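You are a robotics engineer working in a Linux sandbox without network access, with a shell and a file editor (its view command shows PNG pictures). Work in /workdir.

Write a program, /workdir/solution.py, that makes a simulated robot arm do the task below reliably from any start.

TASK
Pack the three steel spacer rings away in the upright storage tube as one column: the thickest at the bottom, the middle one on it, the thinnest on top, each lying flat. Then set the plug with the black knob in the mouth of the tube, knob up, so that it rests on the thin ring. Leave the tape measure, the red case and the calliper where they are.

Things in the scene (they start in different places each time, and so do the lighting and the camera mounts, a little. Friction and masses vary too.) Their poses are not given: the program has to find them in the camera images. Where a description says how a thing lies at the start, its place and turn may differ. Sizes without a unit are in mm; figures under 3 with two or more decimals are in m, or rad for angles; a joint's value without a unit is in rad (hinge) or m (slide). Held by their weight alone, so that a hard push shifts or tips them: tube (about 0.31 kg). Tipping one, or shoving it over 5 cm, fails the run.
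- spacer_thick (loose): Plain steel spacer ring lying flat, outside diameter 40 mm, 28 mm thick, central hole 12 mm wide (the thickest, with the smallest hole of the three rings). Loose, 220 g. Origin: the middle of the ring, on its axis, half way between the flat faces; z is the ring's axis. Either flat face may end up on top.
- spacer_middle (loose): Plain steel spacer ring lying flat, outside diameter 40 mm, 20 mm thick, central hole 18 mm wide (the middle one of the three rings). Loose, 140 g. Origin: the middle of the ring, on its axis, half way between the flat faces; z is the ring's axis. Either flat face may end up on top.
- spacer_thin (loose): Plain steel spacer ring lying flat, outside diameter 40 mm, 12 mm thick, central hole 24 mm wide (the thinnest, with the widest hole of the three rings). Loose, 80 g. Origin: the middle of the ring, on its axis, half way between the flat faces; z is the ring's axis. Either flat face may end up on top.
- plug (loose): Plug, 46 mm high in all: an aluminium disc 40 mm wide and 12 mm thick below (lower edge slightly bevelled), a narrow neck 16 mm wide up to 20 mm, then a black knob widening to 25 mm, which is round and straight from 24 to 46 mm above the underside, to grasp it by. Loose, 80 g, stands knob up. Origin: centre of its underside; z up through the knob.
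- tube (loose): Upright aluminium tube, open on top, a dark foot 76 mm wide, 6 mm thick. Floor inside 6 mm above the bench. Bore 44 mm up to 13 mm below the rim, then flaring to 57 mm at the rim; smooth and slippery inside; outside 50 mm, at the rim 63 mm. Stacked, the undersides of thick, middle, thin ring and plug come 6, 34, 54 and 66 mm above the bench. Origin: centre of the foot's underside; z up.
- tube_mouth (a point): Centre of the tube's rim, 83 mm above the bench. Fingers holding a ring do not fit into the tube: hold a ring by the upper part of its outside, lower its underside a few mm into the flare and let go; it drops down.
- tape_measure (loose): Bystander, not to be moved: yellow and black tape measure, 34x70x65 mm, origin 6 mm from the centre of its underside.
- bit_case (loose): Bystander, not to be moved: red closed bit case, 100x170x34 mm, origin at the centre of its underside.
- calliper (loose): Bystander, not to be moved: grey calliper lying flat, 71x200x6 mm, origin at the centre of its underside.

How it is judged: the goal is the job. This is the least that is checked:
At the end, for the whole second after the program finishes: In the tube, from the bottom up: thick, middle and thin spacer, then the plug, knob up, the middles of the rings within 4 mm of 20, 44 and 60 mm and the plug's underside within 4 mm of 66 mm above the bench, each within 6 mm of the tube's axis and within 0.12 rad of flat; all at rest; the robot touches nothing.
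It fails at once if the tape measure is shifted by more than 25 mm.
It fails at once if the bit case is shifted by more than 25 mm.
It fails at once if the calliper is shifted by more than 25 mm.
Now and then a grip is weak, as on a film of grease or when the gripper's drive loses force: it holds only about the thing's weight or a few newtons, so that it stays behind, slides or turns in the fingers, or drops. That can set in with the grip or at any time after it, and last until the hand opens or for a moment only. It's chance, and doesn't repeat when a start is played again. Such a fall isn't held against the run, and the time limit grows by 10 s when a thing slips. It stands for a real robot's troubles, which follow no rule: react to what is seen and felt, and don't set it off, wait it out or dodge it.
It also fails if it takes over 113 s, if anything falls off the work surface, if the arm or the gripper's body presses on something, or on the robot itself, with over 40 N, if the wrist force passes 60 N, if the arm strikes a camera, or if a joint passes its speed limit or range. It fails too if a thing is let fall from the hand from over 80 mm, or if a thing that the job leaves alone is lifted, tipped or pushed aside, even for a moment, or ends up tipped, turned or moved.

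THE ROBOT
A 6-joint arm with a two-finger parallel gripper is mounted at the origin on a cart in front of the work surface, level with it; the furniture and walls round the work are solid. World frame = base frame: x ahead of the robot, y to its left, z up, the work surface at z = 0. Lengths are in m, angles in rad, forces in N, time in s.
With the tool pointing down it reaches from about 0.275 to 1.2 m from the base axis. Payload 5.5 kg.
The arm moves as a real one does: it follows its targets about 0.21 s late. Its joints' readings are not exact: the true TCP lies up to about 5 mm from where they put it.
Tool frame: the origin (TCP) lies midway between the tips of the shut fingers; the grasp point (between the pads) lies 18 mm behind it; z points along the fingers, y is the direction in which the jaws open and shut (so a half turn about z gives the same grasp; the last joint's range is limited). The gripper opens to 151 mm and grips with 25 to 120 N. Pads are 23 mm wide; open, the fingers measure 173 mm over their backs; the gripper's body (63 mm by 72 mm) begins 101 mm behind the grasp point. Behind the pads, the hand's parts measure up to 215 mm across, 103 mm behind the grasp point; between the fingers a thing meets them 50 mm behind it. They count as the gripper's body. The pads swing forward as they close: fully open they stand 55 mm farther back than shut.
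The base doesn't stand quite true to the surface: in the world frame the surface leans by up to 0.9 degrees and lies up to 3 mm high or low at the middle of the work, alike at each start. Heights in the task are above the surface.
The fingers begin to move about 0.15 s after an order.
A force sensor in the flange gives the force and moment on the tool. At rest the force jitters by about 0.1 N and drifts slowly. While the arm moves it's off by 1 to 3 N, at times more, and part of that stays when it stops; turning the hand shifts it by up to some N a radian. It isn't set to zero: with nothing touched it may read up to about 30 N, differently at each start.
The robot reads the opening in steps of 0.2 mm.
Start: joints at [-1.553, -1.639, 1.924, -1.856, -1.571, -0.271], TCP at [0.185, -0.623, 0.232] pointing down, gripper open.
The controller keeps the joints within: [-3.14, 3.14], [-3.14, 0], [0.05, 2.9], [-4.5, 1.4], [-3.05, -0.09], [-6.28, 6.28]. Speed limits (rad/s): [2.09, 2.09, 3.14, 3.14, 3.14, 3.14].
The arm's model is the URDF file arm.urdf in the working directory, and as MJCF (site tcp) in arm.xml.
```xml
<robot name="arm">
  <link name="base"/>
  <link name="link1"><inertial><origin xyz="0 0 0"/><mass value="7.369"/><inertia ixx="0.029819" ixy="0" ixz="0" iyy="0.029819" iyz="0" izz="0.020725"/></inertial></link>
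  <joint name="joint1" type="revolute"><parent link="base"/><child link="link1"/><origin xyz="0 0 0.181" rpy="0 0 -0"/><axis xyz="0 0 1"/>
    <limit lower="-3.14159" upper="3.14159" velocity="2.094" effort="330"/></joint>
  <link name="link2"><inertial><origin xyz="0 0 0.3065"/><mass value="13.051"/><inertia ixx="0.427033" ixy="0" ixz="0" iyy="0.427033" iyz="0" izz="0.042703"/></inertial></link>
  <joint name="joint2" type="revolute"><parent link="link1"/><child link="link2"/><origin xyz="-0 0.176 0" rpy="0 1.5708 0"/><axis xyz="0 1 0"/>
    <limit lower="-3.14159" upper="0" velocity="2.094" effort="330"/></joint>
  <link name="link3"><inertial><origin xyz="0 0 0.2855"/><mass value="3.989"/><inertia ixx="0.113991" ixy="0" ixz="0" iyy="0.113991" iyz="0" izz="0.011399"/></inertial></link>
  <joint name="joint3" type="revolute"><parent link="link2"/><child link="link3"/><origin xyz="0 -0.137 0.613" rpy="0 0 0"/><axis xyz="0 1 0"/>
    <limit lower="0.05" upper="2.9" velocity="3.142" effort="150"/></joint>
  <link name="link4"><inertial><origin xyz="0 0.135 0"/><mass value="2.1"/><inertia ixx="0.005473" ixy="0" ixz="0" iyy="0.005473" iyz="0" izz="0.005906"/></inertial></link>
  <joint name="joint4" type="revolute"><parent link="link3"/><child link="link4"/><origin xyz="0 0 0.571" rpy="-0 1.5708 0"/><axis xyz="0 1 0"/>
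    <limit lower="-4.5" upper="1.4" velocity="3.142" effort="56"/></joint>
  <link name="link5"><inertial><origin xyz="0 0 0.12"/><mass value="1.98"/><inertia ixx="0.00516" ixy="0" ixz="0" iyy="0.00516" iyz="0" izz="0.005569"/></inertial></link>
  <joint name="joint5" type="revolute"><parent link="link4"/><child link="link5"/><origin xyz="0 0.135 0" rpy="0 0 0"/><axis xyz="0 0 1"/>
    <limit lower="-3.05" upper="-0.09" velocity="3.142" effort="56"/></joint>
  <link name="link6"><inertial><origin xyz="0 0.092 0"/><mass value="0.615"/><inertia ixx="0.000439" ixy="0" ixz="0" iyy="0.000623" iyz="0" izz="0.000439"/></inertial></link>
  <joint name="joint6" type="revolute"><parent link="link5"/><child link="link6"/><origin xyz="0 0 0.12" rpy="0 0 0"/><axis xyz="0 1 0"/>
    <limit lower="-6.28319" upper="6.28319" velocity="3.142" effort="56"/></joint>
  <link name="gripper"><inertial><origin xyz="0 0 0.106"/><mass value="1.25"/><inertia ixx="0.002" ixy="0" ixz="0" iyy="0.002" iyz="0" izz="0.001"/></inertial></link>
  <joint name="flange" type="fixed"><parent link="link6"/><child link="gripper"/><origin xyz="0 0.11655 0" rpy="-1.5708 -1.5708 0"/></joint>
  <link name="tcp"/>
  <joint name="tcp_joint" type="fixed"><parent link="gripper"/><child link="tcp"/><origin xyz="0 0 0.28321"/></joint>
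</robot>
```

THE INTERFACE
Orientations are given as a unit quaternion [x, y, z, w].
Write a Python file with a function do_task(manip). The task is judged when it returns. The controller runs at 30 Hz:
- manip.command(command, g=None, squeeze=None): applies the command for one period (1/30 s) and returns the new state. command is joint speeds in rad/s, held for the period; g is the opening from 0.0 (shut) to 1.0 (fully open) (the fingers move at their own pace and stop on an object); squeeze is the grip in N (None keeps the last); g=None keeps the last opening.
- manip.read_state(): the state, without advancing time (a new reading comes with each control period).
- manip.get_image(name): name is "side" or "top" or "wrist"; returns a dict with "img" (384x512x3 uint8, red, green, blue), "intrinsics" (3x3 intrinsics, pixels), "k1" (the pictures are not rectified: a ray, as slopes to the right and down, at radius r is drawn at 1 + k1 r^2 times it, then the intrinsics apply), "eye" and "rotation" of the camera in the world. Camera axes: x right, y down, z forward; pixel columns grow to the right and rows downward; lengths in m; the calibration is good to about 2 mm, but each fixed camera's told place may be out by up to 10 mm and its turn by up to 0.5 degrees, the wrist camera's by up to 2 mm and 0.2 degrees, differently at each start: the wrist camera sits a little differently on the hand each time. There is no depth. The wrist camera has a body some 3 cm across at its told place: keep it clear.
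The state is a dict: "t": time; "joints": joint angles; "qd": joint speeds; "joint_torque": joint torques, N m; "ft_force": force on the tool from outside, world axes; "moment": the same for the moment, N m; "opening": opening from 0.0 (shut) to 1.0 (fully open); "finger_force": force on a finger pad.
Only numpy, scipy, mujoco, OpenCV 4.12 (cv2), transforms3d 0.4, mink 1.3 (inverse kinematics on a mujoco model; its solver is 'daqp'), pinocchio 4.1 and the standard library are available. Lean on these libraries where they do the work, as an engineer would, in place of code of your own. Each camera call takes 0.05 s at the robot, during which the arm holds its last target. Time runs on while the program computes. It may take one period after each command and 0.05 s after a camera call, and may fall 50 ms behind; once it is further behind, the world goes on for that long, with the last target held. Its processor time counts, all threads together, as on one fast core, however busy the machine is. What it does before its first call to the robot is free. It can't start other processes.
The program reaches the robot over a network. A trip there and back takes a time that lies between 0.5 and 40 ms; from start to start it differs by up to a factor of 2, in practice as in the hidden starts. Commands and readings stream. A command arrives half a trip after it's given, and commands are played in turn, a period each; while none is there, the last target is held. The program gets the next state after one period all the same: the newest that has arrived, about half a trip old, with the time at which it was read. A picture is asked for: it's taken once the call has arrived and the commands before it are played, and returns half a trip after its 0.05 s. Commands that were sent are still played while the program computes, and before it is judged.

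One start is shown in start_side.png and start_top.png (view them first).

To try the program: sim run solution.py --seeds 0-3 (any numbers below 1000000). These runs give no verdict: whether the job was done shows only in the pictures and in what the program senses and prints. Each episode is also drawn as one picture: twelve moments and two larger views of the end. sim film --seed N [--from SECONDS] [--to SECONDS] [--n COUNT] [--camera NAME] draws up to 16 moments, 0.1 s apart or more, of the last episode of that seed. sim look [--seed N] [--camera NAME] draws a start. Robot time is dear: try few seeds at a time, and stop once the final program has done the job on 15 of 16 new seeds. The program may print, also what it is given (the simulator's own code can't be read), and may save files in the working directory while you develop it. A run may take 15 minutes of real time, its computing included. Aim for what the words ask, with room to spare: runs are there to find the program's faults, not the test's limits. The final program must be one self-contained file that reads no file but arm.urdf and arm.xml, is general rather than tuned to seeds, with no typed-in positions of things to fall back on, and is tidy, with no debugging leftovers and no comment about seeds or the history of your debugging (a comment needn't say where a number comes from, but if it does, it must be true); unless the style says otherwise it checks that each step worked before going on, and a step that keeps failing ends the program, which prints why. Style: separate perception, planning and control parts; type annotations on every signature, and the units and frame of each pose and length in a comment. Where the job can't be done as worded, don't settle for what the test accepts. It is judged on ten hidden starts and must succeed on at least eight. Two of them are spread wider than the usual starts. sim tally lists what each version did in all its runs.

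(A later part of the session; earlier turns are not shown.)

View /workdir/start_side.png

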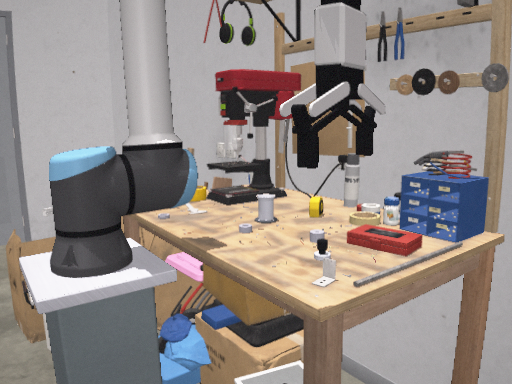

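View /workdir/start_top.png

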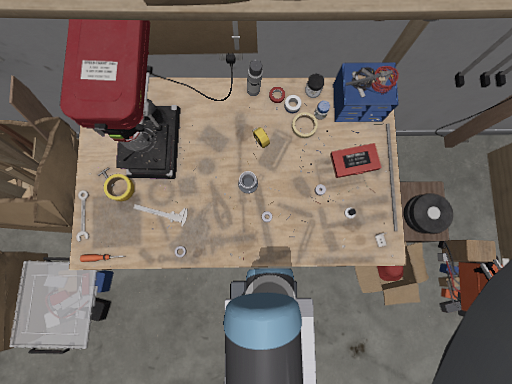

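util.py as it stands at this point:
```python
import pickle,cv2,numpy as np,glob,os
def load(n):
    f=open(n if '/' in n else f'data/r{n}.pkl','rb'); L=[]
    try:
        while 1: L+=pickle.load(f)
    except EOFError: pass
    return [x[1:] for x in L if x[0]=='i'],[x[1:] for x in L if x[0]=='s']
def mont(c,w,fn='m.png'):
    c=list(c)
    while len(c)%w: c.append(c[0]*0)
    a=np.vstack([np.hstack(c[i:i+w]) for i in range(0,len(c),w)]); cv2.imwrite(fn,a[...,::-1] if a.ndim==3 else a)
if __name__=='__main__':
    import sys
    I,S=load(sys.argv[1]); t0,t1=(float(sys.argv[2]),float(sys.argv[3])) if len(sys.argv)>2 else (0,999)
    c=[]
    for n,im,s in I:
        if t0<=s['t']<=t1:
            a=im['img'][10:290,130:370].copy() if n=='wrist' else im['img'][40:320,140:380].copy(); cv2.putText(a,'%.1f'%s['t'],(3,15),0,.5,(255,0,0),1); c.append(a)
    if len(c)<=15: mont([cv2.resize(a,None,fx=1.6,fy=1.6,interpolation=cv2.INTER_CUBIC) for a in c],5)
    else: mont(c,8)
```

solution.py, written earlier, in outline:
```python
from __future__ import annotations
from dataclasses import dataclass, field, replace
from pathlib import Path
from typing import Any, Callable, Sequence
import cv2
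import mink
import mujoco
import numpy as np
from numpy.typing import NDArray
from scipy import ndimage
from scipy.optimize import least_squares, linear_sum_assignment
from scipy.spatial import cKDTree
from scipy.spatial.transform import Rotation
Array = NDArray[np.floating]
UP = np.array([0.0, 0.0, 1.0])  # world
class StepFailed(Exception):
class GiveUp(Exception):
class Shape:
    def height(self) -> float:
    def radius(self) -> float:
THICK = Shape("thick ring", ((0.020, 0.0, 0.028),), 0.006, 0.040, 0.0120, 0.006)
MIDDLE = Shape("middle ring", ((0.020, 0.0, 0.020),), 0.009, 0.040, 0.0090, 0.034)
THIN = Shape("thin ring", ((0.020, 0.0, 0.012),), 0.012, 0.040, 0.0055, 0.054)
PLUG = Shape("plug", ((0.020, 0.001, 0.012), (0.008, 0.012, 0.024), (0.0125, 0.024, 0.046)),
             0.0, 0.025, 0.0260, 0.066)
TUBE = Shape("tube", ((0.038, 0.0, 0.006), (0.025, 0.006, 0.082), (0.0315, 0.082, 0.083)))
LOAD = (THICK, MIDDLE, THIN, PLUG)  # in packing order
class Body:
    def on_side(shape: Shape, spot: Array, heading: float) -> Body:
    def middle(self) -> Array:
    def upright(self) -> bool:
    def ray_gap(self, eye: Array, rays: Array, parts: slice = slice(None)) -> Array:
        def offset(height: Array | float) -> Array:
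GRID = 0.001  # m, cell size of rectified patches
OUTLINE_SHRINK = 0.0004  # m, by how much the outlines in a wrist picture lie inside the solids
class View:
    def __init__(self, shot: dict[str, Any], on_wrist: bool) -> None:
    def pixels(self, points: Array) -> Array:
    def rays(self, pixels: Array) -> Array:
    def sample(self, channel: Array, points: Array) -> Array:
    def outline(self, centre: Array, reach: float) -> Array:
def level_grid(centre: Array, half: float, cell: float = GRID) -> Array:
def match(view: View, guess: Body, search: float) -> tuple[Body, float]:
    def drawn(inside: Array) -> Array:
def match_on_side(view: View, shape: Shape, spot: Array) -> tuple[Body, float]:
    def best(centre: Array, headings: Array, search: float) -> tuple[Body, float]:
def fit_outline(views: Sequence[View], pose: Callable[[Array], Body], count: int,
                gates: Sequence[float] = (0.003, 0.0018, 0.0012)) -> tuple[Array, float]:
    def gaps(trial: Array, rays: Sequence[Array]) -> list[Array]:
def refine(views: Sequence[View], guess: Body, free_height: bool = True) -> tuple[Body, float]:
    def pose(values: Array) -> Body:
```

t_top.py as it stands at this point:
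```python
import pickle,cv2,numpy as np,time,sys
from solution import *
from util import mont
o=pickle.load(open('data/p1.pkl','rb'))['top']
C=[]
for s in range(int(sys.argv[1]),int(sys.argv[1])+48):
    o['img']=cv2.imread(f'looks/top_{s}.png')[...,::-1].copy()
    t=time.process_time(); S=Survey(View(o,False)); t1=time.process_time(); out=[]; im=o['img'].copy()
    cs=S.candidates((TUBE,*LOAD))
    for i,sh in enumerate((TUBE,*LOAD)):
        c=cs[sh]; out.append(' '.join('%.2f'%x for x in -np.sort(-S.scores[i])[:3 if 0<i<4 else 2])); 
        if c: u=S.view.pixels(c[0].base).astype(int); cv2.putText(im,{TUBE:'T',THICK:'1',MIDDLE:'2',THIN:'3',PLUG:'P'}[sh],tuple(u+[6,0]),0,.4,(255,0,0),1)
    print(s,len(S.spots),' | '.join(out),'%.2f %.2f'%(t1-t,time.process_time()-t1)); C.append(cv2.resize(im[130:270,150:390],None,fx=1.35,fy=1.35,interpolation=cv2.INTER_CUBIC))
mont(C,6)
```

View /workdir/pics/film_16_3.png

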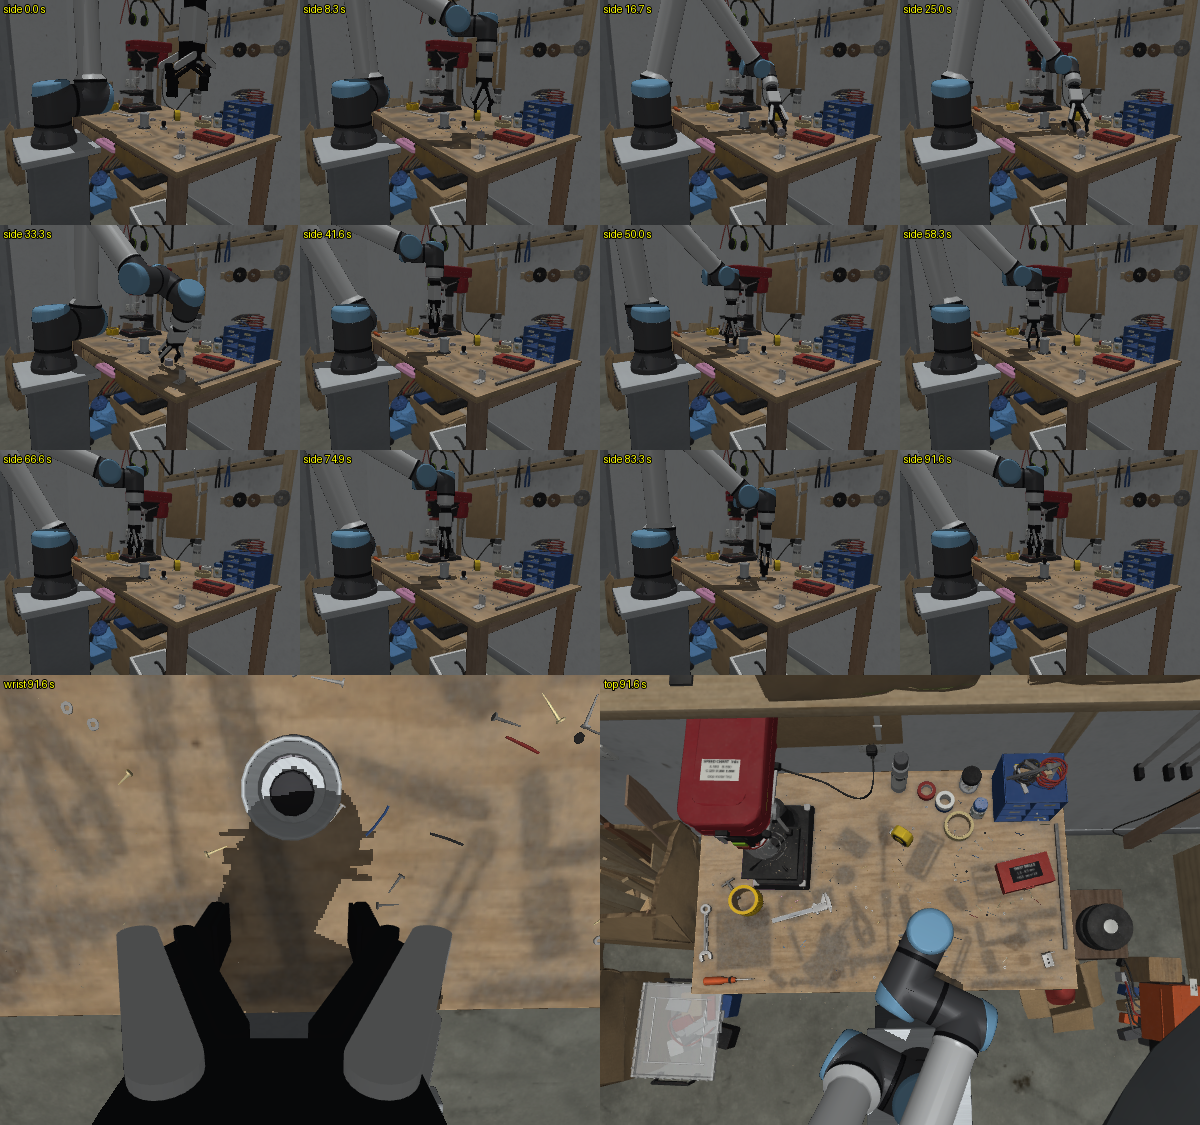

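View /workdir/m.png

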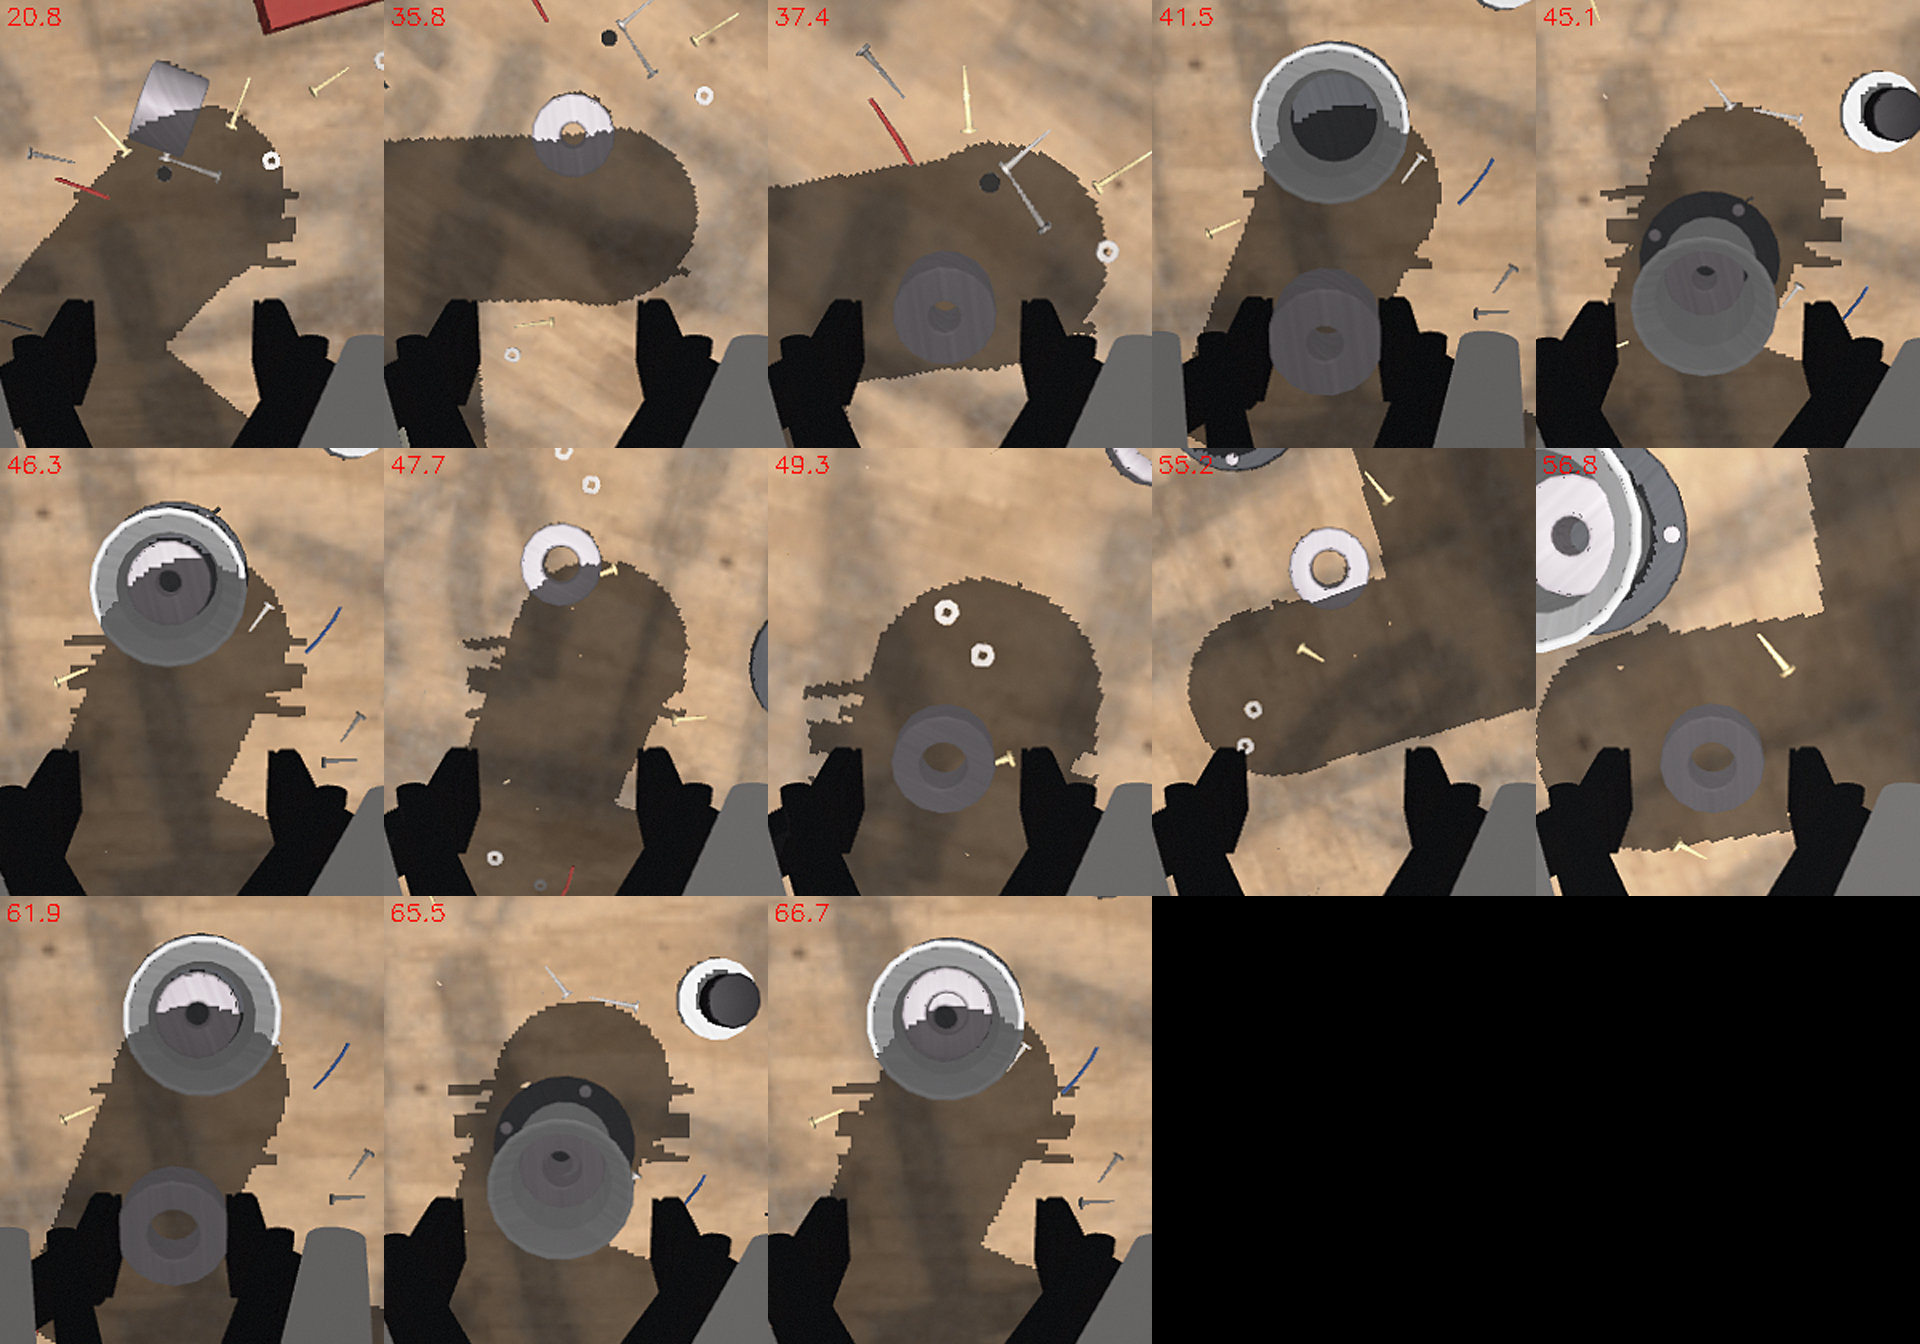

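```bash
cd /workdir; python - <<'E'
from solution import *
from util import *
I,S=load('33812809')
for n,im,s in I:
    if 54<s['t']<58:
        v=View(im,True); b,sc=match(v,Body(TUBE,np.array([.4775,-.0008,-.0005])),.02); print(s['t'],refine([v],b,False))
F=np.array([s['ft_force'] for s,g in S]); T=np.array([s['t'] for s,g in S])
for t,f in zip(T,F):
    if 51.6<t<53.4: print(round(t,2),f.round(1),end=';')
E
sed -i 's/S.candidates/S.places/; s/c\[0\].base/c[0]/' t_top.py;  python t_top.py 0 | awk '{print $1,$2,$3,$4,$(NF-3),$(NF-2),$NF}' | tr '\n' ';'
echo "{'middle ring':'far','plug':'topple'}" > plan.txt; sim run inj.py --seeds 1 | cut -c1-330 | grep -v "DBG tube moved \[ *-\?0\.[0-9]* *-\?0\."
```

```text
55.1667 (Body(shape=Shape(name='tube', parts=((0.038, 0.0, 0.006), (0.025, 0.006, 0.082), (0.0315, 0.082, 0.083)), hole=0.0, grip_width=0.0, grip_height=0.0, seat=0.0), base=array([ 0.47030566,  0.00752891, -0.0005    ]), axis=array([0., 0., 1.])), np.float64(0.07984159035864984))
56.775 (Body(shape=Shape(name='tube', parts=((0.038, 0.0, 0.006), (0.025, 0.006, 0.082), (0.0315, 0.082, 0.083)), hole=0.0, grip_width=0.0, grip_height=0.0, seat=0.0), base=array([ 0.47868332, -0.01177905, -0.0005    ]), axis=array([0., 0., 1.])), np.float64(0.8409812926034138))
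51.63 [-0.5  0.1 -2. ];51.67 [-0.5 -0.5 -2.6];51.7 [-0.7 -0.2 -1.9];51.73 [-0.7 -0.  -1.9];51.77 [-0.4  0.1 -2. ];51.8 [-0.2 -0.  -2.2];51.83 [-0.3  0.1 -2.1];51.87 [-0.5  0.1 -2. ];51.9 [-0.8  0.1 -2.1];51.93 [-0.3 -0.  -2.1];51.97 [-0.5 -0.1 -1.8];52.0 [-0.5  0.9 -1.9];52.03 [-0.4  1.  -1.8];52.07 [-0.   0.8 -2. ];52.1 [-0.3  0.8 -1. ];52.13 [ 0.   1.1 -1.4];52.17 [-0.   1.2 -0.8];52.2 [ 0.3  0.7 -1.3];52.23 [ 0.1  1.  -1.5];52.27 [ 0.3  1.  -1.6];52.3 [ 1.   1.8 -0.2];52.33 [-0.1  1.6 -0.9];52.37 [-1.3  0.8 -2. ];52.4 [-1.3  1.  -1.6];52.43 [-1.7  0.9 -1.3];52.47 [-0.4 -0.2 -1.6];52.5 [ 0.7  1.2 -0.8];52.53 [0.6 3.2 0.3];52.57 [0.4 1.7 0. ];52.6 [-0.2  1.9  0.7];52.63 [1.3 0.4 1.3];52.67 [ 0.3 -0.7 -0.1];52.7 [ 0.4 -1.5  0.7];52.73 [-0.9  2.2  0.8];52.77 [-0.4  0.4 -0.4];52.8 [-0.3  0.2 -1.1];52.83 [-0.1  0.1 -1.3];52.87 [-0.2 -1.  -1.2];52.9 [0.5 0.3 0.8];52.93 [ 0.5 -0.1 -0.7];52.97 [ 0.3  0.7 -0.1];53.0 [ 0.8  0.  -1.2];53.03 [ 0.3  1.  -0.8];53.07 [ 0.6  0.4 -0.2];53.1 [0.  1.  1.3];53.13 [-0.8 -0.7  1.1];53.17 [-1.5 -0.2  1.8];53.2 [0.3 0.3 0.3];53.23 [0.2 0.5 1.2];53.27 [0.2 1.  0.6];53.3 [-0.   0.7  0.3];53.33 [0.2 1.1 1.4];53.37 [0.  0.4 0.8];seed 1: ran (111.18 s, 1.15 s of it while the program computed)
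  peaks (forces smoothed over 0.04 s; joint_speed as a share of its limit): {'wrist_N': 12.7, 'joint_speed': 0.64}
  printed:
    rec 33343590
    [  3.0 s] DBG tube yaw -0.12 score 0.95 0.00 True
    [  4.2 s] DBG tube [603.9 -85.4  -1. ] 0.89
    [  6.1 s] DBG thick ring yaw 0.48 score 0.97 0.88 True
    [  7.7 s] DBG thick ring [445.  236.9  -2.4] 0.86
    [ 12.3 s] DBG held [-0.6 -2.3  0.7] tilt 0.03 0.66 ff 40.9
    [ 14.6 s] DBG release 0.0374 40.9 0.3
    [ 17.2 s] DBG tube moved [ 1.2 -4.9  0. ] 0.96 0.87
    [ 17.2 s] DBG seated -1.0 0.98
    [ 17.2 s] thick ring is in place
    [ 19.0 s] DBG middle ring yaw -0.90 score 0.96 0.85 True
    [ 20.6 s] DBG middle ring [ 3.730e+02 -3.343e+02  1.000e-01] 0.88
    [ 24.2 s] INJ dropped
    [ 24.2 s] middle ring: searching the bench again
    [ 29.3 s] DBG middle ring yaw -0.47 score 0.95 0.85 True
    [ 31.0 s] DBG middle ring [ 460.5 -239.6   -0.8] 0.87
    [ 35.0 s] DBG held [-0.2 -2.4  0.8] tilt 0.01 0.69 ff 40.9
    [ 37.2 s] DBG release 0.0372 40.9 0.2
    [ 39.9 s] DBG seated 1.6 0.74
    [ 39.9 s] middle ring is in place
    [ 41.4 s] DBG thin ring yaw 0.14 score 0.94 0.78 True
    [ 43.1 s] DBG thin ring [656.1  92.1  -2.5] 0.86
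    [ 47.1 s] DBG held [-0.  -2.3 -0. ] tilt 0.00 0.76 ff 20.1
    [ 49.4 s] DBG release 0.0380 20.1 0.3
    [ 52.0 s] DBG seated -0.9 0.70
    [ 52.0 s] thin ring is in place
    [ 53.6 s] DBG plug yaw 0.25 score 0.86 0.78 True
    [ 55.0 s] DBG plug [536.3 137.7  -0.6] 0.83
    [ 66.0 s] INJ toppled
    [ 68.8 s] DBG plug yaw -0.62 score 0.56 0.47 False
    [ 68.8 s] plug: searching the bench again
    [ 76.4 s] DBG plug yaw 1.69 score 0.95 0.56 False
    [ 76.4 s] DBG righting [0.535 0.138 0.016] Pose(position=array([0.5371465 , 0.12845019, 0.01244295]), yaw=np.float64(-1.3264502315156907), lean=np.float64(-0.6981317007977318)) Pose(position=array([0.50511528, 0.12354731, 0.04225097]), yaw=np.float64(-1.3264502315156905), lean=np.float64(0.6981317007977318))
    [ 90.3 s] plug: it lay on its side and was turned up
    [ 93.4 s] DBG plug yaw 0.41 score 0.90 0.80 True
    [ 95.0 s] DBG plug [503.3 135.   -1.9] 0.80
    [ 97.1 s] DBG lost at [0.503 0.135 0.053]
    [ 97.8 s] plug: it slipped out of the fingers
    [ 99.2 s] DBG plug yaw 0.26 score 0.90 0.80 True
    [100.8 s] DBG plug [502.9 137.2  -1.2] 0.82
    [104.9 s] DBG held [-0.2 -2.3  1.1] tilt 0.00 0.56 ff 25.0
    [107.1 s] DBG release 0.0230 25.0 0.3
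    [109.8 s] DBG seated -1.9 0.68
    [109.8 s] plug is in place
seed 1 drawn, picture: /workdir/pics/film_17_1.png
1 run
Traceback (most recent call last):
  File "/workdir/t_top.py", line 13, in <module>
    print(s,len(S.spots),' | '.join(out),'%.2f %.2f'%(t1-t,time.process_time()-t1)); C.append(cv2.resize(im[130:270,150:390],None,fx=1.35,fy=1.35,interpolation=cv2.INTER_CUBIC))
                ^^^^^^^
AttributeError: 'Survey' object has no attribute 'spots'
```

```bash
cd /workdir; python - <<'E'
from solution import *
from util import *
I,S=load('33343590'); C=[];D=[];E=[]
for n,im,s in I:
    if n=='wrist' and 53<s['t']<100 and round(s['t']) not in (55,95):
        v=View(im,True); z=lambda a:cv2.resize(a[:150,170:340].astype('u1'),None,fx=2.2,fy=2.2,interpolation=0)
        C.append(z(im['img'])); D.append(z(np.dstack([v.metal*255]*3))); E.append(z(np.dstack([v.dark*255]*3)))
mont(C+D+E,len(C))
E
sed -i 's/len(S.spots)/S.scores.shape[1]/' t_top.py;  python t_top.py 0 | awk '{print $1,$2,$3,$4,$(NF-3),$(NF-2),$NF}' | tr '\n' ';' ; 
```

```bash
cd /workdir; python - <<'E'
from solution import *
from util import *
I,S=load('33343590'); C=[];D=[];E=[]
for n,im,s in I:
    if n=='wrist' and 53<s['t']<100 and round(s['t']) not in (55,95):
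        v=View(im,True); z=lambda a:cv2.resize(a[:150,170:340].astype('u1'),None,fx=2.2,fy=2.2,interpolation=0)
        C.append(z(im['img'])); D.append(z(np.dstack([v.metal*255]*3))); E.append(z(np.dstack([v.dark*255]*3)))
mont(C+D+E,len(C),'m2.png')
E
```

View /workdir/m2.png

```text
0 15 0.98 0.69 0.96 0.68 0.33;1 13 0.97 0.69 0.97 0.67 0.28;2 19 0.97 0.56 0.95 0.71 0.45;3 20 0.96 0.66 0.96 0.69 0.47;4 16 0.98 0.61 0.98 0.67 0.36;5 15 0.95 0.60 0.93 0.65 0.37;6 15 0.97 0.55 0.91 0.66 0.37;7 14 0.97 0.64 0.97 0.70 0.33;8 16 0.98 0.60 0.95 0.70 0.36;9 22 0.96 0.57 0.95 0.73 0.51;10 14 0.95 0.70 0.91 0.68 0.36;11 15 0.98 0.62 0.95 0.68 0.33;12 14 0.96 0.64 0.97 0.70 0.34;13 17 0.97 0.58 0.89 0.65 0.41;14 19 0.98 0.61 0.98 0.71 0.46;15 13 0.96 0.56 0.84 0.67 0.34;16 17 0.94 0.61 0.97 0.69 0.37;17 14 0.98 0.62 0.96 0.70 0.35;18 21 0.95 0.68 0.97 0.70 0.51;19 13 0.96 0.51 0.96 0.66 0.31;20 12 0.96 0.52 0.96 0.70 0.30;21 13 0.90 0.63 0.94 0.72 0.33;22 14 0.96 0.67 0.95 0.72 0.35;23 17 0.95 0.64 0.98 0.72 0.40;24 22 0.95 0.57 0.97 0.72 0.48;25 12 0.89 0.53 0.74 0.68 0.30;26 14 0.96 0.54 0.96 0.66 0.36;27 15 0.94 0.61 0.94 0.71 0.35;28 14 0.98 0.59 0.96 0.69 0.33;29 13 0.97 0.55 0.96 0.67 0.30;30 21 0.97 0.59 0.97 0.71 0.48;31 17 0.98 0.64 0.95 0.70 0.39;32 17 0.97 0.69 0.95 0.69 0.37;33 20 0.97 0.69 0.93 0.73 0.45;34 16 0.90 0.68 0.70 0.66 0.36;35 13 0.94 0.54 0.87 0.69 0.31;36 14 0.95 0.48 0.80 0.69 0.37;37 18 0.96 0.68 0.94 0.74 0.44;38 16 0.96 0.54 0.95 0.71 0.35;39 16 0.95 0.65 0.95 0.67 0.38;40 15 0.97 0.68 0.92 0.66 0.40;41 12 0.71 0.57 0.97 0.71 0.32;42 14 0.96 0.56 0.90 0.70 0.32;43 14 0.97 0.68 0.98 0.73 0.33;44 18 0.97 0.66 0.98 0.73 0.46;45 14 0.97 0.67 0.97 0.73 0.34;46 15 0.96 0.49 0.95 0.70 0.32;47 20 0.96 0.68 0.97 0.66 0.44;
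```

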